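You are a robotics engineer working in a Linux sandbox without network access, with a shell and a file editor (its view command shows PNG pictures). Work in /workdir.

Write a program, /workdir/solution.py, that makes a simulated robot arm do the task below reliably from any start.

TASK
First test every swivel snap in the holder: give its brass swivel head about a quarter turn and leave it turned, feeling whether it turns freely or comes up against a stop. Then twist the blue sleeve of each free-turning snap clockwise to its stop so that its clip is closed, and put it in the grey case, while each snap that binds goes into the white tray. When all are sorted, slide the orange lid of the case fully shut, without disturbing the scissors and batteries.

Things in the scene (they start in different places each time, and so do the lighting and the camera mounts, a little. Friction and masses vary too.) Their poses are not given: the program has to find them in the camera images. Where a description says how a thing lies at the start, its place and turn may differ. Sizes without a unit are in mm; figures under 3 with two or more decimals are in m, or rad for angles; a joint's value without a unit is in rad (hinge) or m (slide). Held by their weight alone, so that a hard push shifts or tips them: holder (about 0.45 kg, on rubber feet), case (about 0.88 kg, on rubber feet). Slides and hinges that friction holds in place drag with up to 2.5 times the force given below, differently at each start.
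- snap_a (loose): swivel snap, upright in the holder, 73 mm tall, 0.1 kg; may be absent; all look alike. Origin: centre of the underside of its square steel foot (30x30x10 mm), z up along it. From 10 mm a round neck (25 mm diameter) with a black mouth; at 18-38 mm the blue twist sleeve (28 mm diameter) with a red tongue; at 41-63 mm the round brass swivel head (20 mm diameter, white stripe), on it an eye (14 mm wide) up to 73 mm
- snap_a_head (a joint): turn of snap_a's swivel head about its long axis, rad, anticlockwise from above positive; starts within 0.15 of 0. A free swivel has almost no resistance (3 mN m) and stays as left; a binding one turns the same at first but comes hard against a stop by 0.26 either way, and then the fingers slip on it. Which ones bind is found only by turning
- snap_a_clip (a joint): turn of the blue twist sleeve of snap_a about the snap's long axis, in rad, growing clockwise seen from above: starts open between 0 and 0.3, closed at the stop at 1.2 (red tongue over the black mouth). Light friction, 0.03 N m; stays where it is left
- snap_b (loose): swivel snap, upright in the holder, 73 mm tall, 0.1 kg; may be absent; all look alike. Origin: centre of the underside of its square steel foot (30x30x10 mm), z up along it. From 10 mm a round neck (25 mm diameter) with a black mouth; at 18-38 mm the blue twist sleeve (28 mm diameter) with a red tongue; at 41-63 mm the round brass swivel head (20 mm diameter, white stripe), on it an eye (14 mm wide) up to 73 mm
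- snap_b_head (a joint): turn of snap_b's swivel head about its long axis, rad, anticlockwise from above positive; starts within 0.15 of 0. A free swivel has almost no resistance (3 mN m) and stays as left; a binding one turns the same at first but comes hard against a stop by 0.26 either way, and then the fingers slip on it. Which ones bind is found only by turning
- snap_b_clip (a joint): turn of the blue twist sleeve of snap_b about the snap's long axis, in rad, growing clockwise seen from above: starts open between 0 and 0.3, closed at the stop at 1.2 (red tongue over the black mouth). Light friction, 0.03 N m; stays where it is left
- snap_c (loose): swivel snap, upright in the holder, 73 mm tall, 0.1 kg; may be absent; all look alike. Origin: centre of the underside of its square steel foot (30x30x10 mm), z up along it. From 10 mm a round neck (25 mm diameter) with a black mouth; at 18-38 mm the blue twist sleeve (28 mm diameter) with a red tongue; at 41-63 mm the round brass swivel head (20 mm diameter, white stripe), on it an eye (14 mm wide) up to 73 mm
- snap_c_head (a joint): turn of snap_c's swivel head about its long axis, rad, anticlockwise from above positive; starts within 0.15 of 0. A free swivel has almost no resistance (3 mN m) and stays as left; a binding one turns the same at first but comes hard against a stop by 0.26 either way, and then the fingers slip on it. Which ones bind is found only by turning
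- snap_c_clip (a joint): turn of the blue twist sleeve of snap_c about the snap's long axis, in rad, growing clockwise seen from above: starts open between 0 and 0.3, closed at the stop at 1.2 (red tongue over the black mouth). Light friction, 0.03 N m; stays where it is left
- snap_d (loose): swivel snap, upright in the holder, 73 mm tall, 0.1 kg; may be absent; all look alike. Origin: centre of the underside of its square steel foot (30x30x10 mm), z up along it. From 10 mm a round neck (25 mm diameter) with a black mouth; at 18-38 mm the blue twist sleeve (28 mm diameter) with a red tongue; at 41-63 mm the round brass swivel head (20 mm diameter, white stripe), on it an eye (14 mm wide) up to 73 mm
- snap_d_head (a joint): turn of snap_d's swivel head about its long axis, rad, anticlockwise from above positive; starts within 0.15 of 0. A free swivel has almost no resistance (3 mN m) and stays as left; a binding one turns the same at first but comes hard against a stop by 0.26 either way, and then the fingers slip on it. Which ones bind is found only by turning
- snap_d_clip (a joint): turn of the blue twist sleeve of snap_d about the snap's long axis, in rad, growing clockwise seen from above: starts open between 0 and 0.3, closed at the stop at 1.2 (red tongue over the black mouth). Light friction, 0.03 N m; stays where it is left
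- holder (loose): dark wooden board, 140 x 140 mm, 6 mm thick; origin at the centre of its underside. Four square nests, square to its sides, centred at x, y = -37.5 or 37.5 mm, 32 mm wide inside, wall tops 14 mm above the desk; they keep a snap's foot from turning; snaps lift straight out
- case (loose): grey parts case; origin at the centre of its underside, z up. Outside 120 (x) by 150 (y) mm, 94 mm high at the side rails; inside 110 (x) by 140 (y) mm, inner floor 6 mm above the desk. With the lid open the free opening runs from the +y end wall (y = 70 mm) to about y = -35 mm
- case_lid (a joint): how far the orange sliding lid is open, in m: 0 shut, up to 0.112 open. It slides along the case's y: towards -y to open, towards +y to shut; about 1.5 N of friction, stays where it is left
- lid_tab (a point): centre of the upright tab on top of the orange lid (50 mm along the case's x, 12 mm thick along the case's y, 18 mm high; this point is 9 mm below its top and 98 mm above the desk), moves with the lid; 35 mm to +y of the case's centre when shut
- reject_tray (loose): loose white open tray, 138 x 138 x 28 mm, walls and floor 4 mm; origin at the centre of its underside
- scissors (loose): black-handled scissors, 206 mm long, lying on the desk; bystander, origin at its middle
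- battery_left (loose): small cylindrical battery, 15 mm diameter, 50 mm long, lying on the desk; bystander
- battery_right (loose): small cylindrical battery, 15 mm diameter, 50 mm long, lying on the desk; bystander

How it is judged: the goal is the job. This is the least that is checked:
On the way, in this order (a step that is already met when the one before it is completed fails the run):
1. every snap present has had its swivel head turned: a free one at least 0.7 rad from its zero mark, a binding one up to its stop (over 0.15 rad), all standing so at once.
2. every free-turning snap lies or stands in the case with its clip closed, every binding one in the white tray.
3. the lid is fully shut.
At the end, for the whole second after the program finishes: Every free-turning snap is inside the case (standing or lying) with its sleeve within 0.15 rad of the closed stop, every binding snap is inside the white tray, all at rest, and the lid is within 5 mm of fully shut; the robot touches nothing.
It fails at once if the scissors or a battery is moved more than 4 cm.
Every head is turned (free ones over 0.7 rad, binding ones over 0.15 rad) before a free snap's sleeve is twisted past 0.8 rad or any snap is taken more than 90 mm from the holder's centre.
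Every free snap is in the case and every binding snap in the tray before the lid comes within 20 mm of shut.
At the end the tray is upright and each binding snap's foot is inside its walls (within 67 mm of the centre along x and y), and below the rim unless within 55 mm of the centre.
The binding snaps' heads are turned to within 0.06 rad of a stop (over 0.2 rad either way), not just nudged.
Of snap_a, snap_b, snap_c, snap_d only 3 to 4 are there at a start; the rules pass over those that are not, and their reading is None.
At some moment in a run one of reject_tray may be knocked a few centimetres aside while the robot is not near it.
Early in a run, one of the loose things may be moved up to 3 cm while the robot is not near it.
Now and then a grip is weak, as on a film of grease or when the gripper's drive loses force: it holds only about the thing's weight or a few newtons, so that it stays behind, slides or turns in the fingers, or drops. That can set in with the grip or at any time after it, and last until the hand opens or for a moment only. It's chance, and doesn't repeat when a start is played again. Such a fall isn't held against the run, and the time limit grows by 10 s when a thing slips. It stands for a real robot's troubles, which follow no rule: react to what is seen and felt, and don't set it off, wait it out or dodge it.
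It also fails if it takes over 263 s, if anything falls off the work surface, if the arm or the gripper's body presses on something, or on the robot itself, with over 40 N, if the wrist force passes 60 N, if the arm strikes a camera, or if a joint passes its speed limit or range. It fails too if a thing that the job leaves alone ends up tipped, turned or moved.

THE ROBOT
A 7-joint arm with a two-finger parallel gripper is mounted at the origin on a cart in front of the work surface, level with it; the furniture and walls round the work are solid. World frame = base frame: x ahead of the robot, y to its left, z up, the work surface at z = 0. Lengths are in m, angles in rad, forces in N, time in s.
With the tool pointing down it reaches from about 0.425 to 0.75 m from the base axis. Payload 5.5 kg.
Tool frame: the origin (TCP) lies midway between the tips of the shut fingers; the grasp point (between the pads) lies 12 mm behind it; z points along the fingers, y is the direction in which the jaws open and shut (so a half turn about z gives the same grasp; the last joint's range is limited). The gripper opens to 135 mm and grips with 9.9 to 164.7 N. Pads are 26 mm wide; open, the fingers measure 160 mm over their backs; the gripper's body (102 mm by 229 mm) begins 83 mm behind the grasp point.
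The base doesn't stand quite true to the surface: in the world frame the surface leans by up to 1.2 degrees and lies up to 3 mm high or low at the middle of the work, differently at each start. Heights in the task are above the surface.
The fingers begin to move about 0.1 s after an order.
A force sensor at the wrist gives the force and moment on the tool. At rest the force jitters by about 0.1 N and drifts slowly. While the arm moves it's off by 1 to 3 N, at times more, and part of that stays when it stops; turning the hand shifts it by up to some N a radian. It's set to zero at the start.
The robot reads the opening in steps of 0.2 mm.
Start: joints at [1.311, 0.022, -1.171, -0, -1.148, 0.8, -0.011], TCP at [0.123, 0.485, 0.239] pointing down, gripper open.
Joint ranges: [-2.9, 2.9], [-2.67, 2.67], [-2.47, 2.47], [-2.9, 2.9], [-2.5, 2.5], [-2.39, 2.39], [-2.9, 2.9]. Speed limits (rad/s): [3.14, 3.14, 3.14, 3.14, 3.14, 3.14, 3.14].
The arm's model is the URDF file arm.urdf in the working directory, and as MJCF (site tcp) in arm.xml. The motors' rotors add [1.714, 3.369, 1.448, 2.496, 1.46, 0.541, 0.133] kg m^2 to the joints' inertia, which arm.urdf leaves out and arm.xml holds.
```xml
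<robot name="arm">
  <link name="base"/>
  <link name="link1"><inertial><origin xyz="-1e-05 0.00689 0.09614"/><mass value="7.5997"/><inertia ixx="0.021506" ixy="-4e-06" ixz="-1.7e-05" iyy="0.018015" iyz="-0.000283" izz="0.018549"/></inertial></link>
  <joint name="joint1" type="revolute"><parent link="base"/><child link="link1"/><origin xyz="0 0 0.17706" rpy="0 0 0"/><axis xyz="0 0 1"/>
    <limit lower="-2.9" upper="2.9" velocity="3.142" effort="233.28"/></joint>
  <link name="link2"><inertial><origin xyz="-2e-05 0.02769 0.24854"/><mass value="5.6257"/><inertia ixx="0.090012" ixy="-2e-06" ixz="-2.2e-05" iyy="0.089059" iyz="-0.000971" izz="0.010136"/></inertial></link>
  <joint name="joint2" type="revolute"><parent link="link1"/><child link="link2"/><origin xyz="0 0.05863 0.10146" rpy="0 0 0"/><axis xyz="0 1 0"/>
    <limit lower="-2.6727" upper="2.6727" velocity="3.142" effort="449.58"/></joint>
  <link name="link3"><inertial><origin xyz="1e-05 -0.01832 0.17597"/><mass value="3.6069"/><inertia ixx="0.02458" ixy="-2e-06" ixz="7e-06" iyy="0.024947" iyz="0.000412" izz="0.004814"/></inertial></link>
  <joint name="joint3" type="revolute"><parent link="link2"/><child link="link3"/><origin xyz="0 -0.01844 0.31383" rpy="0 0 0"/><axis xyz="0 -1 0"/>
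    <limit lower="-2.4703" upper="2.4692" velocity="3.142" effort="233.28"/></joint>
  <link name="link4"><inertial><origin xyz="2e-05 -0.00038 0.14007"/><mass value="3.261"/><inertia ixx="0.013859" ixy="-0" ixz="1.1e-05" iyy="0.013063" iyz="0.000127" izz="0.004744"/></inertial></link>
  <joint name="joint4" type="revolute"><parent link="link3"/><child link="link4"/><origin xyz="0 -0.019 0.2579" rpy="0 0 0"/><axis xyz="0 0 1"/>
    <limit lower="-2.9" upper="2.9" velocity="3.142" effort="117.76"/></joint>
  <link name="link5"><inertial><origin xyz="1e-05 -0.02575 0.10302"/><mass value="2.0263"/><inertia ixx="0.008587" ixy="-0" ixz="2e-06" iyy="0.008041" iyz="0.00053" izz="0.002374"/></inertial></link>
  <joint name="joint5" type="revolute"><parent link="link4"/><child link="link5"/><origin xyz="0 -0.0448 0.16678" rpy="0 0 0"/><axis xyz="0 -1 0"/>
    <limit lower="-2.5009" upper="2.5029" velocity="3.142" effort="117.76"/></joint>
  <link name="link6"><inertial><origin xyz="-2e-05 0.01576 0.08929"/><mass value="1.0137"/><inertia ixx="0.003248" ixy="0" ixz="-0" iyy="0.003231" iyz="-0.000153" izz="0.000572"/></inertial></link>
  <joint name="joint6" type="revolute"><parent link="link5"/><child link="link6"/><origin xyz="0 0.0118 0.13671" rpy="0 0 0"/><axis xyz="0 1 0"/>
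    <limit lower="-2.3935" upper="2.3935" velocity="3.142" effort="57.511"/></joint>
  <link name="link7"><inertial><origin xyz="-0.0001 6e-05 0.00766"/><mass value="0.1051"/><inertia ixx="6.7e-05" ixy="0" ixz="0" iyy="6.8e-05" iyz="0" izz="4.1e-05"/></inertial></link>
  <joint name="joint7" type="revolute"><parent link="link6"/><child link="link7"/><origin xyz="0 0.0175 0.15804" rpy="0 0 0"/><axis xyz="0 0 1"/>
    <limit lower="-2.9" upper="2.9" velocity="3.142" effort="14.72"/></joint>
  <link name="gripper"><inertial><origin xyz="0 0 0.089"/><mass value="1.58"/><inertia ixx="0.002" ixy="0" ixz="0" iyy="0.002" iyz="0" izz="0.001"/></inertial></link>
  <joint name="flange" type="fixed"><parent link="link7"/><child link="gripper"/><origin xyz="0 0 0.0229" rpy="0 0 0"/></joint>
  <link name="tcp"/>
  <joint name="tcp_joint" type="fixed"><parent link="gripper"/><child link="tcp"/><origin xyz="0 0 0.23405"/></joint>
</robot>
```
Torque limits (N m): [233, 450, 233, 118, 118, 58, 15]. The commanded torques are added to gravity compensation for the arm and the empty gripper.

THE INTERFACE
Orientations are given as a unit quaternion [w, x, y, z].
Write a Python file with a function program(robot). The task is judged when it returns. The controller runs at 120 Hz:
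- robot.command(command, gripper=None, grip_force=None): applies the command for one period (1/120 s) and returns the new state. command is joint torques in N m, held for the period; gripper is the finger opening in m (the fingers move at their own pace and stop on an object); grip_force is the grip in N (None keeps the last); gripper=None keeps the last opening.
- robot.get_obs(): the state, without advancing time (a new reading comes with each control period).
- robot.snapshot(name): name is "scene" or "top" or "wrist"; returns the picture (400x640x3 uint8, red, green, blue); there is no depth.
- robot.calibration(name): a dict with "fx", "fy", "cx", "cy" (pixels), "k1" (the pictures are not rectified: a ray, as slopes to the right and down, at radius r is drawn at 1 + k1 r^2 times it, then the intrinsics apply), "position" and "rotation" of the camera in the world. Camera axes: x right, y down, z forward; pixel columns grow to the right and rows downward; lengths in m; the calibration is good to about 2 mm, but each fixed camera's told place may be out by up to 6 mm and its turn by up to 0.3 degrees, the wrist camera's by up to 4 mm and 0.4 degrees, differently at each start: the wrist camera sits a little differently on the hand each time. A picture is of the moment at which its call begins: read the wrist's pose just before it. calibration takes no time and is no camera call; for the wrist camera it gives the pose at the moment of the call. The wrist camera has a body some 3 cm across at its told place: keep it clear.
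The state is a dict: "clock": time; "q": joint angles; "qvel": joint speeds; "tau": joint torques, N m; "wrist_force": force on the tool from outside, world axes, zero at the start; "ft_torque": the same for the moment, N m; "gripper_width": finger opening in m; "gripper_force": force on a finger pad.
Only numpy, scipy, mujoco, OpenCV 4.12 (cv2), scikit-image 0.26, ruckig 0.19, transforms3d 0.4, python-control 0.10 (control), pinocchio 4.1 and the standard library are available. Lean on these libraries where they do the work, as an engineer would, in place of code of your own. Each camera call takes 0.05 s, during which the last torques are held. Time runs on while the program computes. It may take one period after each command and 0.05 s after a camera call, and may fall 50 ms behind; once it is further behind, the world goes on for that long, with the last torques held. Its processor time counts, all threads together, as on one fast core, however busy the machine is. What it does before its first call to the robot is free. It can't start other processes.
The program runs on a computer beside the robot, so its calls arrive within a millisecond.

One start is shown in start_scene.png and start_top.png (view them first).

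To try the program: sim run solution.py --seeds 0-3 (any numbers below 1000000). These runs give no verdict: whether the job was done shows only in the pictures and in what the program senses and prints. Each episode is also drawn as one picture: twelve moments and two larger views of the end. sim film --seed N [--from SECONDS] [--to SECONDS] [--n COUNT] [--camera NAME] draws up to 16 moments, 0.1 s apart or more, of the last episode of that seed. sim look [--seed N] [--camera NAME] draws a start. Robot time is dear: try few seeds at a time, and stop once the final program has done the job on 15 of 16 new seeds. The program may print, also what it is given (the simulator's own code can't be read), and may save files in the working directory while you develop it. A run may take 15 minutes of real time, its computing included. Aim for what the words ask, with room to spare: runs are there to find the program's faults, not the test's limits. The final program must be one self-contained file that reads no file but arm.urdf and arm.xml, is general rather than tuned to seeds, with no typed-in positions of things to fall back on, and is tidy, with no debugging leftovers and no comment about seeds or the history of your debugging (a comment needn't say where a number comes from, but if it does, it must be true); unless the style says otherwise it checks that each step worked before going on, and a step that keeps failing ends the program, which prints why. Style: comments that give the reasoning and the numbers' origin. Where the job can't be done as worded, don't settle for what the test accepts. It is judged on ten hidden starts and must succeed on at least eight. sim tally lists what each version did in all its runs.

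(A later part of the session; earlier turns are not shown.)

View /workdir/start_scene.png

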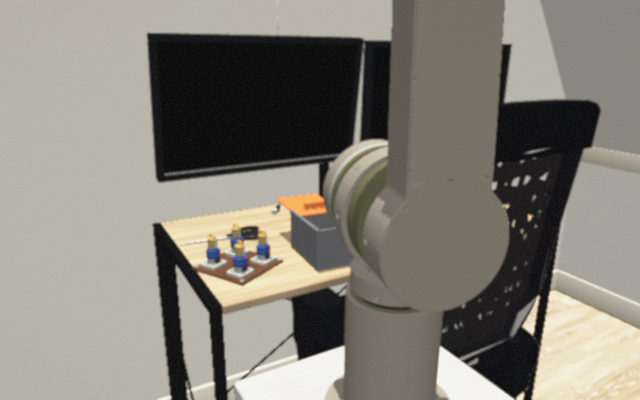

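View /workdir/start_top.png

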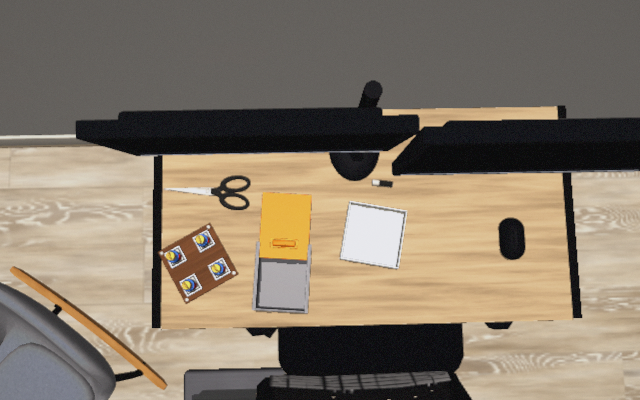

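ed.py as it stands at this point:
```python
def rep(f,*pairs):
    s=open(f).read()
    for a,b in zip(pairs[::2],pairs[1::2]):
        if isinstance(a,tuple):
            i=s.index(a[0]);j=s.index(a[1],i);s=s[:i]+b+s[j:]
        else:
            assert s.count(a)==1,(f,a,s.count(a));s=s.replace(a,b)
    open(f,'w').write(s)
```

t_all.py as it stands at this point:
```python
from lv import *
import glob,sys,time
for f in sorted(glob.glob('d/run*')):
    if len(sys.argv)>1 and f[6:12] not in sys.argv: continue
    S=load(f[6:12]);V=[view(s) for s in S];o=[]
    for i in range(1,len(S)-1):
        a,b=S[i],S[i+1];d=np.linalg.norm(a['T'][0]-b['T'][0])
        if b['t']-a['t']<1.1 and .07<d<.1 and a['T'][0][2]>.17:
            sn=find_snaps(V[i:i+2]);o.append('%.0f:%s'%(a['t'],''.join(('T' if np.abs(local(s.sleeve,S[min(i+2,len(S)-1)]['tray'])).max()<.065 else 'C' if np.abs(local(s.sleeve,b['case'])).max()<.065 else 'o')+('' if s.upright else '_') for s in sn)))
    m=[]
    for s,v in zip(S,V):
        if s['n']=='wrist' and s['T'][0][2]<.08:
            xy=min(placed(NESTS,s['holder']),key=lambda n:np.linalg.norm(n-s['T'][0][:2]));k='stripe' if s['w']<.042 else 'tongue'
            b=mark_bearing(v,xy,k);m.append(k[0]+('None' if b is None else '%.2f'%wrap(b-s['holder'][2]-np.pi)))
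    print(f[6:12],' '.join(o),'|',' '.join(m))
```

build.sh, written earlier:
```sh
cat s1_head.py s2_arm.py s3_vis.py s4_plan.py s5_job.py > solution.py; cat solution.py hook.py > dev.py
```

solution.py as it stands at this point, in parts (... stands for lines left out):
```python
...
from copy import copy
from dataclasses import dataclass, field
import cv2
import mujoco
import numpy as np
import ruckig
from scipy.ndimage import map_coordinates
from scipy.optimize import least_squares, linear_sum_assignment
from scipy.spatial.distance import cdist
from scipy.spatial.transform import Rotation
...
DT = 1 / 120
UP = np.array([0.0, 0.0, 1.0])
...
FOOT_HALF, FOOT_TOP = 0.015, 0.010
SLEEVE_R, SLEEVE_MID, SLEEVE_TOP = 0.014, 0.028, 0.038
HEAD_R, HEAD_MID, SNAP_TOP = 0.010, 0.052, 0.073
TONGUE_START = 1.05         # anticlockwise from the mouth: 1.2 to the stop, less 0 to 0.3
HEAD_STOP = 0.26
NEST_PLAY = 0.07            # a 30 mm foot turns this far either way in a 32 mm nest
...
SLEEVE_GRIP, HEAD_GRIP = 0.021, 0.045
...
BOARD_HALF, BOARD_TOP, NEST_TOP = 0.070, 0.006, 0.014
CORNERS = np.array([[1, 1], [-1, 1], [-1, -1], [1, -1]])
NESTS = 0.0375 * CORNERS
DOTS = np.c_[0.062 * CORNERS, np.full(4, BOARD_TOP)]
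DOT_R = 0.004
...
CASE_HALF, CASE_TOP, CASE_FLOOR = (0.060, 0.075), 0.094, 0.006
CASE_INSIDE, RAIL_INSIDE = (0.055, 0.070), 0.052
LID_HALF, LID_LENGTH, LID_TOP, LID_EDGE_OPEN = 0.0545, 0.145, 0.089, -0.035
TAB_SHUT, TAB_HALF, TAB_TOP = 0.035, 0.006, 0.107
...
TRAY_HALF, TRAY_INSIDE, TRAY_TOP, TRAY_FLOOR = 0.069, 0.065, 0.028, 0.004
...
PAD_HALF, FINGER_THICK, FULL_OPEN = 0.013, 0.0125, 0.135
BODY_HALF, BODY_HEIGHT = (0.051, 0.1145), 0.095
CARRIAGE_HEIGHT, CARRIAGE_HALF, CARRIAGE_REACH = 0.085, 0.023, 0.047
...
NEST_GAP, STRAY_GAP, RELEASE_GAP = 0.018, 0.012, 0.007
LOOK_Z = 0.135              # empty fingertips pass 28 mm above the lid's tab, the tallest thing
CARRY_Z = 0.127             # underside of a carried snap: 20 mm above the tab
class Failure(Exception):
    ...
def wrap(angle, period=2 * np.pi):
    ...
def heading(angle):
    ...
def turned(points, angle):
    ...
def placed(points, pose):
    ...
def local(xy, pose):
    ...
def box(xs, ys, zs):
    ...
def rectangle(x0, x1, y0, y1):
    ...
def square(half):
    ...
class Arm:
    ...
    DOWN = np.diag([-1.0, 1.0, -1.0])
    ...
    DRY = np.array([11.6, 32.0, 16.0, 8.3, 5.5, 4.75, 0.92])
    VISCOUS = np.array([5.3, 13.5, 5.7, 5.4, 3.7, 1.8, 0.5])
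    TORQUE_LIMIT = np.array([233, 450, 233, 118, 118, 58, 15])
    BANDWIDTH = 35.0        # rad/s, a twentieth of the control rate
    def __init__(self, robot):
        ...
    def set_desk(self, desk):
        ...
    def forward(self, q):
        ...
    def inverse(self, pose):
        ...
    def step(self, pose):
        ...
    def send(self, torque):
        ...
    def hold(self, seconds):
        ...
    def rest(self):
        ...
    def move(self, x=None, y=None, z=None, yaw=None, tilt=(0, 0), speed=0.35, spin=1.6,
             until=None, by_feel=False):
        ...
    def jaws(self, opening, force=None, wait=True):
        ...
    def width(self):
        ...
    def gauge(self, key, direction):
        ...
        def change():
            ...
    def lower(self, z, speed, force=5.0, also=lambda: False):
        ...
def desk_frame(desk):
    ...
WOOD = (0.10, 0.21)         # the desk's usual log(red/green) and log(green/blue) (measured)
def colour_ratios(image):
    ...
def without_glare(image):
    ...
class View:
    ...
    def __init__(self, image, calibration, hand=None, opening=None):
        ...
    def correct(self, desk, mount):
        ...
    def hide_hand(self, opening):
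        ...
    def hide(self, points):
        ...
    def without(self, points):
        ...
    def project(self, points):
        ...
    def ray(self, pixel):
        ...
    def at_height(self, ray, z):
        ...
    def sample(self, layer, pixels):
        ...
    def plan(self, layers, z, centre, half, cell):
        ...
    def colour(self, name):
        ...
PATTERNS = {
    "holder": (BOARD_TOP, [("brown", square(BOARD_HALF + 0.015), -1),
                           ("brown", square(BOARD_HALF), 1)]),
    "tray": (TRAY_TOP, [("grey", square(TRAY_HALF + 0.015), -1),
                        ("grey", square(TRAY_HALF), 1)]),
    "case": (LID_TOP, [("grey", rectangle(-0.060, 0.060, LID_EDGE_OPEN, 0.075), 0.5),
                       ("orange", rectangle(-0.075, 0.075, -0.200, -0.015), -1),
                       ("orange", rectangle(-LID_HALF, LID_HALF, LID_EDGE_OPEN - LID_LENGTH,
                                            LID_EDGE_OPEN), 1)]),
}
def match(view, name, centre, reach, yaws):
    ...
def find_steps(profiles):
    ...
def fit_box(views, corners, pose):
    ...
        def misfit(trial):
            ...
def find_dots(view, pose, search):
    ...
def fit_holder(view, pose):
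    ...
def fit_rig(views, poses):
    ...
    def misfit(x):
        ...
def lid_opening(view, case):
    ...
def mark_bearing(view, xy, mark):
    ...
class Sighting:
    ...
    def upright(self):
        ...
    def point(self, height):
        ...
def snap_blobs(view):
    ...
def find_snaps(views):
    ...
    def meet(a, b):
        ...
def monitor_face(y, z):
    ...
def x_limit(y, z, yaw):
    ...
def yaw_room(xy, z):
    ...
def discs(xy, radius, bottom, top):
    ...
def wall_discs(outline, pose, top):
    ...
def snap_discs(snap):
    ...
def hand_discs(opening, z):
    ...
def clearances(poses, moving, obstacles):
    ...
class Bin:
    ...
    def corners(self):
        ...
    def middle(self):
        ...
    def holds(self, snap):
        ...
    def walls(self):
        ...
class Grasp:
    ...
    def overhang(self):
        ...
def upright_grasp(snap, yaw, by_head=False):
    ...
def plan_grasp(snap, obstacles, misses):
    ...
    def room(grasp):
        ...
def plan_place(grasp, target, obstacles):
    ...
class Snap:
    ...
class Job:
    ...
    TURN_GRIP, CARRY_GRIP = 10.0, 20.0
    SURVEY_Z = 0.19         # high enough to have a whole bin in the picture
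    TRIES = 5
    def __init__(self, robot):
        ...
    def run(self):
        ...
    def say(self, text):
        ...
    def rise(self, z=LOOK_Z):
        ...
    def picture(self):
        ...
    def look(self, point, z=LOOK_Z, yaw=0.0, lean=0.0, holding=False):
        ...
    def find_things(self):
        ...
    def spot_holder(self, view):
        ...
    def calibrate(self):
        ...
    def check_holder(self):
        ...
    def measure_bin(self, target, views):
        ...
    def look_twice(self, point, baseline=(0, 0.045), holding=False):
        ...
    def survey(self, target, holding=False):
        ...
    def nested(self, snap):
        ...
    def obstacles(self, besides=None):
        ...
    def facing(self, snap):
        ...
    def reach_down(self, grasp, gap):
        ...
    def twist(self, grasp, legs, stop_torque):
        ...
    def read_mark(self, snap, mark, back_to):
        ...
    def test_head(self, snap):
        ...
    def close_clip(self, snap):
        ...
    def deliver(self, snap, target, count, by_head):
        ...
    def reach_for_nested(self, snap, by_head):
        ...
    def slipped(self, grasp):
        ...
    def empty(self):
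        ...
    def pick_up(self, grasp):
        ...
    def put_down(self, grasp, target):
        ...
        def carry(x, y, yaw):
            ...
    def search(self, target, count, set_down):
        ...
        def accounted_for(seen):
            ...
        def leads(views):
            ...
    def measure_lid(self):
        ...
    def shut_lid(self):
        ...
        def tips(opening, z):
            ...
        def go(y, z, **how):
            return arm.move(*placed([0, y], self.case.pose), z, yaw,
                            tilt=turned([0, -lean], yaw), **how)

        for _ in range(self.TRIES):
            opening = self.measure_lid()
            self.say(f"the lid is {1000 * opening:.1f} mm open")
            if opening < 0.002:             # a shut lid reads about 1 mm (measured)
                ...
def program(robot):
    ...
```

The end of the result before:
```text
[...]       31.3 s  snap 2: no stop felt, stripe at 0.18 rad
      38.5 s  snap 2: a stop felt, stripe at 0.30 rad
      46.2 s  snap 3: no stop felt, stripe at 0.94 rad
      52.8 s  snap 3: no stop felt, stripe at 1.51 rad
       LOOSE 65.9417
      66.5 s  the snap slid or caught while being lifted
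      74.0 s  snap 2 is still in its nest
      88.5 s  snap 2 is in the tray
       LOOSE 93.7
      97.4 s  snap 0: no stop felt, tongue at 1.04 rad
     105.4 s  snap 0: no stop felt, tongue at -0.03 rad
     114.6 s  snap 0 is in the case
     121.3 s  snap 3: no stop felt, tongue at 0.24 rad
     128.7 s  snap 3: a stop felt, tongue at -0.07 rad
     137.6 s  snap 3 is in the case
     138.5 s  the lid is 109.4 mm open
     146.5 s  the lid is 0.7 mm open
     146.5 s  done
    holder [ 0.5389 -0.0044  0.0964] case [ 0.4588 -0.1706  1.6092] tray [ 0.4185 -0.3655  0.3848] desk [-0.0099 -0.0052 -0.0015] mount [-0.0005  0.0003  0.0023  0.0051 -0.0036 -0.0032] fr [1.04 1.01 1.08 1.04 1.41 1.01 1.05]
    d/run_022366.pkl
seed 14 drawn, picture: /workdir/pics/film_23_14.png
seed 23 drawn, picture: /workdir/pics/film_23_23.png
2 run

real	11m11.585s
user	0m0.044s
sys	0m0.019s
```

```bash
cd /workdir; cat s1_head.py | sed -n 1,75p; sed -n 1,125p s3_vis.py; sed -n 1,30p s4_plan.py; python3 -m pyflakes solution.py 2>&1 | head; for n in $(grep -oE '\b[A-Z][A-Z_]{2,}\b' solution.py | sort | uniq -c | awk '$1==1{print $2}'); do echo -n "$n "; done
```

```text
"""Test the swivel snaps, sort them into the case and the tray, and shut the case.

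Plan
  1. Find holder, case and tray roughly in the top picture.
  2. Look at the holder's four corner dots from several hand poses. That gives the wrist
     camera's true mount and the desk's lean; from then on everything is in the desk's frame.
  3. Turn every head. A snap counts as free or binding only when feel and picture agree.
  4. Take the binding snaps to the tray, then close and take the free ones to the case.
     A snap that is lost on the way is looked for and picked up again.
  5. Push the lid shut and look that it is.

Lengths are in m, angles in rad. "Given" marks figures from the task's description,
"measured" those taken from camera pictures or the arm's own readings.
"""
from copy import copy
from dataclasses import dataclass, field

import cv2
import mujoco
import numpy as np
import ruckig
from scipy.ndimage import map_coordinates
from scipy.optimize import least_squares, linear_sum_assignment
from scipy.spatial.distance import cdist
from scipy.spatial.transform import Rotation

cv2.setNumThreads(1)        # all threads' time counts, so more of them gain nothing

DT = 1 / 120
UP = np.array([0.0, 0.0, 1.0])

# Snap, heights above the underside of its foot (given).
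FOOT_HALF, FOOT_TOP = 0.015, 0.010
SLEEVE_R, SLEEVE_MID, SLEEVE_TOP = 0.014, 0.028, 0.038
HEAD_R, HEAD_MID, SNAP_TOP = 0.010, 0.052, 0.073
TONGUE_START = 1.05         # anticlockwise from the mouth: 1.2 to the stop, less 0 to 0.3
HEAD_STOP = 0.26
NEST_PLAY = 0.07            # a 30 mm foot turns this far either way in a 32 mm nest
# Fingertip heights: 3 mm up the sleeve; and on the head, 7 mm clear of the sleeve.
SLEEVE_GRIP, HEAD_GRIP = 0.021, 0.045

# Holder (given, but for the white corner dots, which are measured).
BOARD_HALF, BOARD_TOP, NEST_TOP = 0.070, 0.006, 0.014
CORNERS = np.array([[1, 1], [-1, 1], [-1, -1], [1, -1]])
NESTS = 0.0375 * CORNERS
DOTS = np.c_[0.062 * CORNERS, np.full(4, BOARD_TOP)]
DOT_R = 0.004

# Case, in its own frame. Given, but for the lid's outline and the rails, which overhang the
# inside by about 3 mm (measured).
CASE_HALF, CASE_TOP, CASE_FLOOR = (0.060, 0.075), 0.094, 0.006
CASE_INSIDE, RAIL_INSIDE = (0.055, 0.070), 0.052
LID_HALF, LID_LENGTH, LID_TOP, LID_EDGE_OPEN = 0.0545, 0.145, 0.089, -0.035
TAB_SHUT, TAB_HALF, TAB_TOP = 0.035, 0.006, 0.107

# Tray (given).
TRAY_HALF, TRAY_INSIDE, TRAY_TOP, TRAY_FLOOR = 0.069, 0.065, 0.028, 0.004

# Hand. Given, but for the carriage plates that the fingers hang from (measured).
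PAD_HALF, FINGER_THICK, FULL_OPEN = 0.013, 0.0125, 0.135
BODY_HALF, BODY_HEIGHT = (0.051, 0.1145), 0.095
CARRIAGE_HEIGHT, CARRIAGE_HALF, CARRIAGE_REACH = 0.085, 0.023, 0.047

# The jaws' opening beyond a snap's width: at a nest, whose neighbours are 75 mm away; at a
# dropped snap, which is seen to about 2 mm; and for letting go in a crowded bin.
NEST_GAP, STRAY_GAP, RELEASE_GAP = 0.018, 0.012, 0.007
LOOK_Z = 0.135              # empty fingertips pass 28 mm above the lid's tab, the tallest thing
CARRY_Z = 0.127             # underside of a carried snap: 20 mm above the tab


class Failure(Exception):
    """A step could not be done; the text says why."""


def wrap(angle, period=2 * np.pi):
# ---------------------------------------------------------------------------------- pictures

WOOD = (0.10, 0.21)         # the desk's usual log(red/green) and log(green/blue) (measured)


def colour_ratios(image):
    log = np.log(image + 4)                 # the 4 keeps the noise in black things small
    return log[..., 0] - log[..., 1], log[..., 1] - log[..., 2]


def without_glare(image):
    """Take the veil of glare off the snaps.

    Next to something bright, like the tray, it makes brass as pale as the desk. In linear
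    light a sleeve's red is 0.09 of its blue (measured), so any red beyond that is veil. Only
    0.8 of it is taken off, as the veil is thinner over the dark things round about.
    """
    rg, gb = colour_ratios(image)
    blue = (gb < -0.15) & (rg + gb < -0.22) & (image[..., 2] > 45)
    _, parts, stats, centres = cv2.connectedComponentsWithStats(
        cv2.medianBlur(blue.astype(np.uint8), 3))
    light = (image / 255) ** 2.2
    excess = (light[..., 0] - 0.09 * light[..., 2]) / (1 - 0.09)
    rows, columns = np.indices(blue.shape, np.float32)
    veil, weights = np.zeros((2, *blue.shape), np.float32)
    for i in 1 + np.flatnonzero(stats[1:, cv2.CC_STAT_AREA] > 50):
        # Fades out 60 pixels from the sleeve, just beyond the head.
        u, v = centres[i].astype(np.float32)
        weight = np.exp(-(((columns - u) ** 2 + (rows - v) ** 2) / 60 ** 2) ** 2)
        veil += weight * max(float(np.percentile(excess[parts == i], 25)), 0)
        weights += weight
    veil *= 0.8 / np.maximum(weights, 1)
    return 255 * np.maximum(light - veil[..., None], 0.25 * light) ** (1 / 2.2)


class View:
    """One picture, with the geometry to go between its pixels and the desk's frame.

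    Colours are judged by log(red/green) and log(green/blue), which shadows hardly change,
    less the desk's own values, which takes out the light's tint. Measured that way:
    case, tray, dots and stripe -0.12, -0.2; board 0.2, 0.05; brass 0.06, 0.3; sleeve -0.6,
    -0.75; tongue 1.0, -0.15; lid 0.43, 0.45 (towards 0, 1 where its red is overexposed).
    """

    def __init__(self, image, calibration, hand=None, opening=None):
        self.hand = hand
        self.focal = np.array([calibration["fx"], calibration["fy"]])
        self.centre = np.array([calibration["cx"], calibration["cy"]])
        self.k1 = calibration["k1"]
        self.told = (np.array(calibration["position"]),
                     Rotation.from_quat(calibration["rotation"], scalar_first=True).as_matrix())
        smooth = cv2.GaussianBlur(image.astype(np.float32), (0, 0), 0.7)
        self.lit = smooth.max(axis=2) > 22
        rg, gb = colour_ratios(smooth)
        sparse = np.dstack([rg[::4, ::4], gb[::4, ::4]]).reshape(-1, 2)
        wood = sparse[(np.abs(sparse - WOOD) < 0.1).all(axis=1)]
        wood = np.median(wood, axis=0) if len(wood) > 500 else WOOD
        self.rg, self.gb = rg - float(wood[0]), gb - float(wood[1])
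        rg, gb = colour_ratios(without_glare(smooth))
        self.snap_rg, self.snap_gb = rg - float(wood[0]), gb - float(wood[1])
        self.grey = np.clip((self.rg + self.gb) / -0.28, 0, 1) * self.lit
        self.seen = np.ones(image.shape[:2], np.uint8)
        self.correct(np.zeros(3), np.zeros(6))
        if hand:
            self.hide_hand(opening)

    def correct(self, desk, mount):
        """Set the camera's pose from the desk's frame and the wrist mount's error (a shift in
        the hand's frame and a turn in the camera's)."""
        position, rotation = self.told
        if self.hand:
            position = position + self.hand[1] @ mount[:3]
            rotation = rotation @ cv2.Rodrigues(mount[3:])[0]
        desk_rotation, desk_origin = desk_frame(desk)
        self.position = desk_rotation.T @ (position - desk_origin)
        self.rotation = desk_rotation.T @ rotation

    def hide_hand(self, opening):
        """Mask the gripper; 5 mm of margin covers the error of the camera's told place."""
        position, rotation = self.hand
        inner, half = opening / 2 - 0.005, PAD_HALF + 0.005
        for side in (1, -1):
            finger = box((-half, half), (side * inner, side * (inner + FINGER_THICK + 0.012)),
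                         (0.005, -CARRIAGE_HEIGHT))
            carriage = box((0, CARRIAGE_HALF + 0.005), (side * inner, side * 0.13),
                           (-CARRIAGE_HEIGHT,))
            for part in (finger, carriage):
                self.hide(part @ rotation.T + position)
        self.seen[325:] = 0                 # the body's edge lies at rows 328 to 345 (measured)

    def hide(self, points):
        hull = cv2.convexHull(np.clip(self.project(points), -5000, 5000).astype(np.int32))
        cv2.fillConvexPoly(self.seen, hull, 0)

    def without(self, points):
        """A copy of the view with the points' hull masked."""
        other = copy(self)
        other.seen = self.seen.copy()
        other.hide(points)
        return other

    def project(self, points):
        in_camera = (np.asarray(points) - self.position) @ self.rotation
        slope = in_camera[..., :2] / np.maximum(in_camera[..., 2:], 0.01)
        # Capped far outside the picture, where the lens formula would fold back.
        r2 = np.minimum((slope ** 2).sum(axis=-1, keepdims=True), 2.0)
        return slope * (1 + self.k1 * r2) * self.focal + self.centre

    def ray(self, pixel):
        slope = drawn = (pixel - self.centre) / self.focal
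        for _ in range(4):
            slope = drawn / (1 + self.k1 * slope @ slope)
        ray = self.rotation @ np.r_[slope, 1]
        return ray / np.linalg.norm(ray)

    def at_height(self, ray, z):
        return self.position + ray * (z - self.position[2]) / ray[2]

    def sample(self, layer, pixels):
        """A layer's values at the pixels; NaN where they are masked or out of the picture."""
        where = [pixels[..., 1], pixels[..., 0]]
        values = map_coordinates(layer, where, order=1, output=np.float32)
        return np.where(map_coordinates(self.seen, where, order=0) > 0, values, np.nan)

    def plan(self, layers, z, centre, half, cell):
# ---------------------------------------------------------------------------------- clearance
# The hand only enters crowded places straight from above, so everything is modelled as upright
# discs, one row (x, y, radius, bottom, top) each.

def monitor_face(y, z):
    """How far ahead the hand may reach with its fingertips at y, z.

    The monitors are furniture (measured): the left one's face runs from x = 0.743 at z = 0.14
    to 0.695 at z = 0.48, and the gripper's body ends 0.235 above the fingertips; the right one's
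    stands at 0.685 from y = -0.43 on. 8 mm are kept free.
    """
    left = 0.743 - 0.141 * (z + 0.235 - 0.14)
    return np.where(y - BODY_HALF[1] < -0.42, 0.685, left) - 0.008


def x_limit(y, z, yaw):
    """The farthest x for the fingertips. On the right the wrist's housings stand slanted to
    the monitor, and need 85 mm whatever the yaw."""
    body = BODY_HALF[0] * np.abs(np.cos(yaw)) + BODY_HALF[1] * np.abs(np.sin(yaw))
    return monitor_face(y, z) - np.maximum(body, np.where(y < -0.3, 0.085, 0))


def yaw_room(xy, z):
    """How far the hand may be yawed either way at a place. 2.3 keeps joint 7 in its range."""
    yaws = np.arange(0.15, 2.31, 0.01)
    blocked = xy[0] > x_limit(xy[1], z, yaws)
    return yaws[blocked.argmax()] if blocked.any() else yaws[-1]


def discs(xy, radius, bottom, top):
MORPH_CLOSE MORPH_ELLIPSE MORPH_OPEN
```

```bash
cd /workdir; python3 - <<'E'
import cv2,numpy as np
r=[]
for s in range(30):
    g=cv2.GaussianBlur(cv2.imread(f'd/look/wrist_{s}.png',0).astype(float),(0,0),1)[290:380,280:420].mean(1);r.append(290+int(np.diff(g).argmin()))
print(min(r),max(r))
from ed import rep
rep('s3_vis.py',"self.seen[325:] = 0                 # the body's edge lies at rows 328 to 345 (measured)",f"self.seen[{min(r)-2}:] = 0                 # the body's edge lies at rows {min(r)} to {max(r)} (measured)",
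"as the veil is thinner over the dark things round about.","so as not to over-correct the dark things round about.")
rep('s1_head.py',"A snap counts as free or binding only when feel and picture agree.","A snap binds if a stop is felt and the stripe is seen at it; it is\n     free if the stripe is seen to have gone round.")
rep('s5_job.py',"reads about 1 mm","reads up to 1 mm")
E
sh build.sh; python3 t_all.py | cut -d'|' -f2; md5sum solution.py; time sim run solution.py --seeds 1000-1003
```

```text
316 346
 s-0.05 s0.32 s0.25 s1.35 s0.36 s0.98 s1.59 t0.93 t-0.04 t0.02 t-0.03
 s0.18 s1.26 s0.18 s0.30 s0.94 s1.51 tNone t1.04 t-0.03 t0.24 t-0.07
 s1.72 s0.33 s1.70 s0.34 t-0.05 t-0.07
 s0.35 s0.32 s1.61 s1.72 t-0.06 t-0.03
 s0.28 s1.66 s1.63 t-0.08 t-0.08
 s1.55 s0.32 s0.33 s1.57
 s0.30 s0.28 s1.41 t-0.08
 s0.37 s1.53 s0.32 s1.64 t-0.07 t-0.05
 s0.33 s1.48 s0.33 s1.70 t-0.10 t-0.21
 s0.33 s1.59 s1.54 t-0.04 t-0.04
 s1.56 s1.51 s0.35 s0.35 t-0.04 t-0.04
 s0.33 s1.66 s1.56 t-0.08 t-0.08
 s1.69 s0.34 s0.34 s1.52 t-0.04
fbf3406a39b39d3022d47a11d9e28001  solution.py
seed 1000: ran (99.89 s, 1.22 s of it while the program computed)
  peaks (forces smoothed over 0.04 s; joint_speed as a share of its limit): {'wrist_N': 9.73, 'joint_speed': 0.62}
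  printed:
       7.6 s  snaps in nests [0, 2, 3]
      13.6 s  snap 0: a stop felt, stripe at 0.32 rad
      20.3 s  snap 2: a stop felt, stripe at 0.32 rad
      29.1 s  snap 3: no stop felt, stripe at 1.69 rad
      52.3 s  snap 0 is in the tray
      61.2 s  the tray seems to have moved
      72.3 s  snap 2 is in the tray
      80.9 s  snap 3: a stop felt, tongue at -0.05 rad
      89.5 s  snap 3 is in the case
      90.4 s  the lid is 110.8 mm open
      98.5 s  the lid is 0.6 mm open
      98.5 s  done
seed 1001: ran (102.05 s, 1.16 s of it while the program computed)
  peaks (forces smoothed over 0.04 s; joint_speed as a share of its limit): {'wrist_N': 11.17, 'joint_speed': 0.57}
  printed:
       7.4 s  snaps in nests [0, 2, 3]
      13.0 s  snap 0: a stop felt, stripe at 0.27 rad
      21.8 s  snap 2: no stop felt, stripe at 1.62 rad
      30.9 s  snap 3: no stop felt, stripe at 1.42 rad
      46.4 s  the tray seems to have moved
      57.1 s  snap 0 is in the tray
      66.0 s  snap 2: a stop felt, tongue at -0.05 rad
      74.8 s  snap 2 is in the case
      83.2 s  snap 3: a stop felt, tongue at -0.07 rad
      91.9 s  snap 3 is in the case
      92.7 s  the lid is 106.4 mm open
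     100.6 s  the lid is 0.7 mm open
     100.6 s  done
seed 1002: ran (125.42 s, 1.57 s of it while the program computed)
  peaks (forces smoothed over 0.04 s; joint_speed as a share of its limit): {'wrist_N': 8.83, 'joint_speed': 0.59}
  printed:
       7.4 s  snaps in nests [0, 1, 2, 3]
      12.9 s  snap 0: a stop felt, stripe at 0.32 rad
      20.3 s  snap 1: a stop felt, stripe at 0.36 rad
      29.1 s  snap 2: no stop felt, stripe at 1.64 rad
      38.1 s  snap 3: no stop felt, stripe at 1.57 rad
      53.1 s  the tray seems to have moved
      63.8 s  snap 0 is in the tray
      80.5 s  snap 1 is in the tray
      89.3 s  snap 2: a stop felt, tongue at -0.03 rad
      98.3 s  snap 2 is in the case
     106.7 s  snap 3: a stop felt, tongue at -0.05 rad
     115.2 s  snap 3 is in the case
     116.1 s  the lid is 104.8 mm open
     124.0 s  the lid is 0.8 mm open
     124.0 s  done
seed 1003: ran (96.89 s, 1.3 s of it while the program computed)
  peaks (forces smoothed over 0.04 s; joint_speed as a share of its limit): {'wrist_N': 10.93, 'joint_speed': 0.59}
  printed:
       7.5 s  snaps in nests [1, 2, 3]
      13.3 s  snap 1: a stop felt, stripe at 0.28 rad
      22.0 s  snap 2: no stop felt, stripe at 1.48 rad
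      29.1 s  snap 3: a stop felt, stripe at 0.32 rad
      52.7 s  snap 1 is in the tray
      68.6 s  snap 3 is in the tray
      77.5 s  snap 2: a stop felt, tongue at -0.08 rad
      86.6 s  snap 2 is in the case
      87.6 s  the lid is 106.6 mm open
      95.5 s  the lid is 0.8 mm open
      95.5 s  done
seed 1000 drawn, picture: /workdir/pics/film_27_1000.png
seed 1001 drawn, picture: /workdir/pics/film_27_1001.png
seed 1002 drawn, picture: /workdir/pics/film_27_1002.png
seed 1003 drawn, picture: /workdir/pics/film_27_1003.png
4 run

real	6m46.361s
user	0m0.063s
sys	0m0.021s
```

```bash
cd /workdir; for r in 1004-1007 1008-1011 1012-1015; do sim run solution.py --seeds $r; done 2>&1 | tee final.log | grep -v "stripe at\|snaps in nests"; grep "stripe at" final.log | awk '{print $5,$(NF-1)}' | sort | tr '\n' ';'
```

```text
seed 1004: ran (101.14 s, 1.3 s of it while the program computed)
  peaks (forces smoothed over 0.04 s; joint_speed as a share of its limit): {'wrist_N': 9.76, 'joint_speed': 0.57}
  printed:
      45.2 s  the tray seems to have moved
      55.8 s  snap 1 is in the tray
      72.7 s  snap 3 is in the tray
      81.8 s  snap 2: a stop felt, tongue at -0.03 rad
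      91.0 s  snap 2 is in the case
      91.9 s  the lid is 105.3 mm open
      99.7 s  the lid is 1.1 mm open
      99.7 s  done
seed 1005: ran (120.08 s, 1.48 s of it while the program computed)
  peaks (forces smoothed over 0.04 s; joint_speed as a share of its limit): {'wrist_N': 8.84, 'joint_speed': 0.58}
  printed:
      60.6 s  snap 1 is in the tray
      75.6 s  snap 3 is in the tray
      83.8 s  snap 0: a stop felt, tongue at -0.05 rad
      92.6 s  snap 0 is in the case
     100.9 s  snap 2: a stop felt, tongue at -0.04 rad
     109.7 s  snap 2 is in the case
     110.6 s  the lid is 110.7 mm open
     118.7 s  the lid is 1.0 mm open
     118.7 s  done
seed 1006: ran (97.04 s, 0.76 s of it while the program computed)
  peaks (forces smoothed over 0.04 s; joint_speed as a share of its limit): {'wrist_N': 9.71, 'joint_speed': 0.59}
  printed:
      52.4 s  snap 1 is in the tray
      68.6 s  snap 3 is in the tray
      77.9 s  snap 2: a stop felt, tongue at -0.06 rad
      87.0 s  snap 2 is in the case
      87.8 s  the lid is 104.5 mm open
      95.6 s  the lid is 0.7 mm open
      95.6 s  done
seed 1007: ran (123.3 s, 1.67 s of it while the program computed)
  peaks (forces smoothed over 0.04 s; joint_speed as a share of its limit): {'wrist_N': 10.15, 'joint_speed': 0.59}
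  printed:
      61.4 s  snap 0 is in the tray
      77.4 s  snap 3 is in the tray
      86.0 s  snap 1: a stop felt, tongue at -0.06 rad
      95.5 s  snap 1 is in the case
     104.3 s  snap 2: a stop felt, tongue at -0.10 rad
     113.2 s  snap 2 is in the case
     114.0 s  the lid is 105.4 mm open
     121.9 s  the lid is 0.6 mm open
     121.9 s  done
seed 1004 drawn, picture: /workdir/pics/film_31_1004.png
seed 1005 drawn, picture: /workdir/pics/film_31_1005.png
seed 1006 drawn, picture: /workdir/pics/film_31_1006.png
seed 1007 drawn, picture: /workdir/pics/film_31_1007.png
4 run
seed 1008: ran (124.09 s, 1.19 s of it while the program computed)
  peaks (forces smoothed over 0.04 s; joint_speed as a share of its limit): {'wrist_N': 11.08, 'joint_speed': 0.56}
  printed:
      61.2 s  snap 1 is in the tray
      77.0 s  snap 3 is in the tray
      86.2 s  snap 0: a stop felt, tongue at -0.08 rad
      96.4 s  snap 0 is in the case
     104.8 s  snap 2: a stop felt, tongue at -0.05 rad
     114.0 s  snap 2 is in the case
     114.8 s  the lid is 105.1 mm open
     122.7 s  the lid is 0.5 mm open
     122.7 s  done
seed 1009: ran (102.3 s, 1.13 s of it while the program computed)
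  peaks (forces smoothed over 0.04 s; joint_speed as a share of its limit): {'wrist_N': 9.31, 'joint_speed': 0.57}
  printed:
      53.9 s  snap 1 is in the tray
      63.4 s  the tray seems to have moved
      74.1 s  snap 3 is in the tray
      83.1 s  snap 2: a stop felt, tongue at -0.06 rad
      92.0 s  snap 2 is in the case
      92.8 s  the lid is 110.8 mm open
     100.9 s  the lid is 0.9 mm open
     100.9 s  done
seed 1010: ran (123.97 s, 0.62 s of it while the program computed)
  peaks (forces smoothed over 0.04 s; joint_speed as a share of its limit): {'wrist_N': 7.95, 'joint_speed': 0.58}
  printed:
      61.2 s  snap 2 is in the tray
      77.4 s  snap 3 is in the tray
      86.6 s  snap 0: a stop felt, tongue at -0.02 rad
      95.8 s  snap 0 is in the case
     105.1 s  snap 1: no stop felt, tongue at -0.44 rad
     113.9 s  snap 1 is in the case
     114.7 s  the lid is 104.2 mm open
     122.6 s  the lid is 0.8 mm open
     122.6 s  done
seed 1011: ran (127.82 s, 1.31 s of it while the program computed)
  peaks (forces smoothed over 0.04 s; joint_speed as a share of its limit): {'wrist_N': 9.49, 'joint_speed': 0.57}
  printed:
      54.0 s  the tray seems to have moved
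      64.6 s  snap 1 is in the tray
      80.8 s  snap 3 is in the tray
      90.5 s  snap 0: a stop felt, tongue at -0.02 rad
     100.0 s  snap 0 is in the case
     108.8 s  snap 2: a stop felt, tongue at -0.03 rad
     117.6 s  snap 2 is in the case
     118.4 s  the lid is 108.7 mm open
     126.4 s  the lid is 0.7 mm open
     126.4 s  done
seed 1008 drawn, picture: /workdir/pics/film_35_1008.png
seed 1009 drawn, picture: /workdir/pics/film_35_1009.png
seed 1010 drawn, picture: /workdir/pics/film_35_1010.png
seed 1011 drawn, picture: /workdir/pics/film_35_1011.png
4 run
seed 1012: ran (96.25 s, 1.06 s of it while the program computed)
  peaks (forces smoothed over 0.04 s; joint_speed as a share of its limit): {'wrist_N': 9.36, 'joint_speed': 0.55}
  printed:
      51.8 s  snap 0 is in the tray
      67.7 s  snap 3 is in the tray
      76.8 s  snap 1: a stop felt, tongue at -0.08 rad
      86.1 s  snap 1 is in the case
      86.9 s  the lid is 104.8 mm open
      94.8 s  the lid is 2.0 mm open
      94.8 s  done
seed 1013: ran (123.72 s, 1.26 s of it while the program computed)
  peaks (forces smoothed over 0.04 s; joint_speed as a share of its limit): {'wrist_N': 9.85, 'joint_speed': 0.59}
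  printed:
      61.8 s  snap 0 is in the tray
      77.6 s  snap 2 is in the tray
      86.8 s  snap 1: a stop felt, tongue at -0.03 rad
      96.3 s  snap 1 is in the case
     104.6 s  snap 3: a stop felt, tongue at -0.03 rad
     113.5 s  snap 3 is in the case
     114.4 s  the lid is 107.5 mm open
     122.3 s  the lid is 0.8 mm open
     122.3 s  done
seed 1014: ran (126.79 s, 1.11 s of it while the program computed)
  peaks (forces smoothed over 0.04 s; joint_speed as a share of its limit): {'wrist_N': 10.02, 'joint_speed': 0.57}
  printed:
      62.5 s  snap 0 is in the tray
      79.6 s  snap 2 is in the tray
      88.8 s  snap 1: a stop felt, tongue at -0.04 rad
      98.6 s  snap 1 is in the case
     107.3 s  snap 3: a stop felt, tongue at -0.04 rad
     116.6 s  snap 3 is in the case
     117.5 s  the lid is 105.4 mm open
     125.4 s  the lid is 0.8 mm open
     125.4 s  done
seed 1015: ran (124.18 s, 1.29 s of it while the program computed)
  peaks (forces smoothed over 0.04 s; joint_speed as a share of its limit): {'wrist_N': 10.1, 'joint_speed': 0.57}
  printed:
      62.2 s  snap 0 is in the tray
      79.4 s  snap 1 is in the tray
      88.4 s  snap 2: a stop felt, tongue at -0.04 rad
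      97.1 s  snap 2 is in the case
     105.0 s  snap 3: a stop felt, tongue at -0.04 rad
     113.9 s  snap 3 is in the case
     114.8 s  the lid is 109.8 mm open
     122.8 s  the lid is 0.8 mm open
     122.8 s  done
seed 1012 drawn, picture: /workdir/pics/film_39_1012.png
seed 1013 drawn, picture: /workdir/pics/film_39_1013.png
seed 1014 drawn, picture: /workdir/pics/film_39_1014.png
seed 1015 drawn, picture: /workdir/pics/film_39_1015.png
4 run
a 0.30;a 0.31;a 0.31;a 0.31;a 0.32;a 0.32;a 0.32;a 0.32;a 0.33;a 0.33;a 0.34;a 0.34;a 0.34;a 0.34;a 0.35;a 0.35;a 0.35;a 0.35;a 0.35;a 0.35;a 0.36;a 0.36;a 0.37;a 0.37;no 1.45;no 1.47;no 1.47;no 1.48;no 1.48;no 1.49;no 1.49;no 1.52;no 1.55;no 1.56;no 1.56;no 1.57;no 1.57;no 1.58;no 1.60;no 1.61;no 1.63;no 1.65;no 1.71;no 1.73;
```

```bash
cd /workdir; sim film --seed 1010 --from 101 --to 106.5 --n 12 --camera wrist | awk '{print $2}' | xargs -I{} cp {} m2.png; python3 - <<'E'
import cv2,glob,numpy as np
I=[]
for s in range(1000,1016):
    im=cv2.imread(sorted(glob.glob(f'pics/film_*_{s}.png'))[-1])[675:]
    I.append(cv2.putText(cv2.resize(np.hstack([im[:380,:600],im[130:,700:1150][:300].repeat(1,0) if 0 else cv2.resize(im[140:370,730:1130],(660,380))]),(640,193),interpolation=cv2.INTER_AREA),str(s),(5,20),0,.7,(0,0,255),2))
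I+=[I[0]*0]*2
cv2.imwrite('m.png',cv2.convertScaleAbs(np.vstack([np.hstack(I[i:i+3]) for i in range(0,18,3)]),alpha=1.3))
E
```

View /workdir/m2.png

View /workdir/m.png

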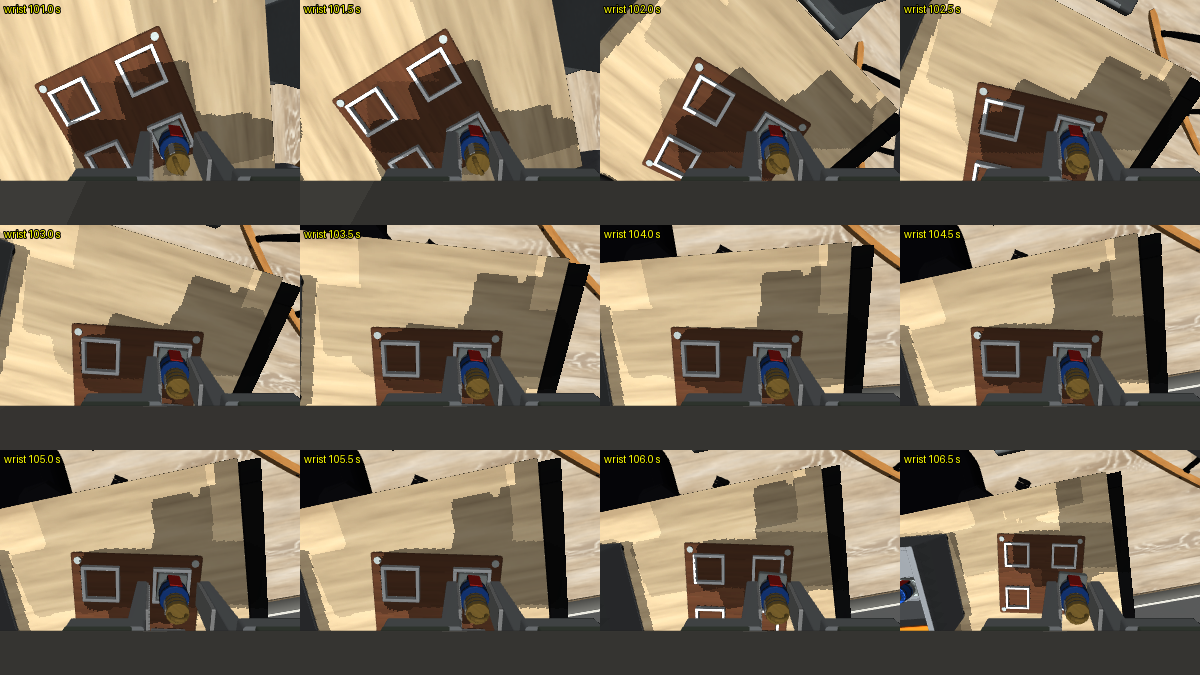

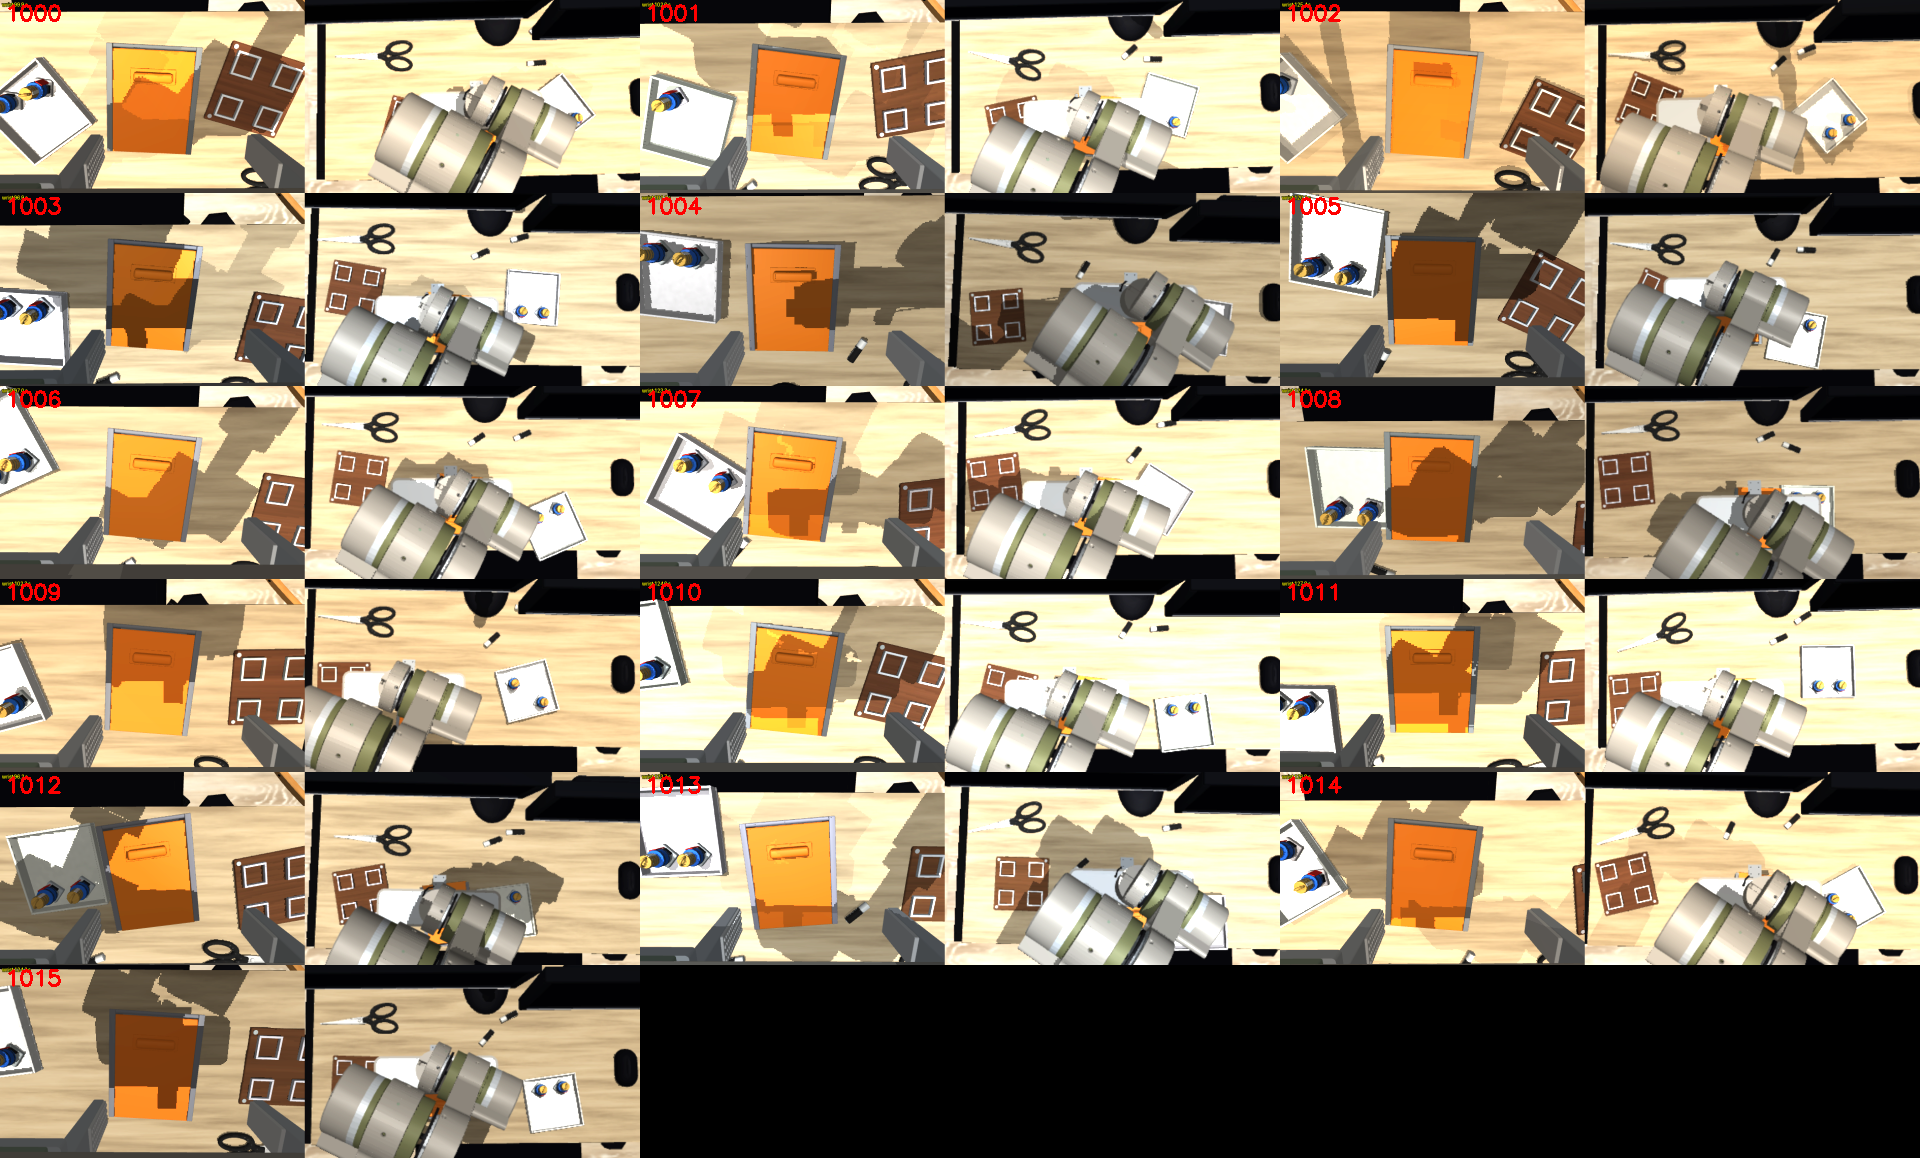

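```bash
cd /workdir; mkdir -p dev; mv a0.py a1.py base.py g.py p0.py p1.py s[1-5]_*.py t_*.py t2.py lv.py ed.py hook.py drop.py fault.py dev.py dv?.py plot.py ims.py build.sh a.png b.png m.png m2.png final.log d dev/ 2>/dev/null; rm -rf __pycache__; md5sum solution.py; grep -niE "seed|debug|pickle|open\(" solution.py; ls; sim tally | cut -c1-170 | tail -25
```

```text
fbf3406a39b39d3022d47a11d9e28001  solution.py
arm.urdf
arm.xml
dev
pics
solution.py
start_scene.png
start_top.png
version 1, p0.py: 1 runs, on seeds 0; peak wrist force 0 N, highest fall 0 mm, largest shift of a thing to be left alone 0 mm
version 2, p1.py: 1 runs, on seeds 0; peak wrist force 5 N, highest fall 0 mm, largest shift of a thing to be left alone 0 mm
version 3, dev.py: 1 runs, on seeds 0; peak wrist force 17 N, highest fall 0 mm, largest shift of a thing to be left alone 3 mm
version 4, dev.py: 3 runs, on seeds 4,17,23; peak wrist force 11 N, highest fall 0 mm, largest shift of a thing to be left alone 0 mm
version 5, dv1.py: 3 runs, on seeds 4,23,25; peak wrist force 11 N, highest fall 92 mm, largest shift of a thing to be left alone 1 mm
version 6, dev.py: 4 runs, on seeds 1-2,6,20; peak wrist force 10 N, highest fall 0 mm, largest shift of a thing to be left alone 0 mm
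version 7, dv1.py: 4 runs, on seeds 1,4,8,25; peak wrist force 28 N, highest fall 86 mm, largest shift of a thing to be left alone 0 mm
version 8, dv1.py: 4 runs, on seeds 9,14,22,25; peak wrist force 26 N, highest fall 108 mm, largest shift of a thing to be left alone 1 mm
version 9, dv2.py: 2 runs, on seeds 14,23; peak wrist force 11 N, highest fall 1 mm, largest shift of a thing to be left alone 0 mm
version 10, solution.py as it stands: 16 runs, on seeds 1000-1015; peak wrist force 11 N, highest fall 0 mm, largest shift of a thing to be left alone 23 mm
```

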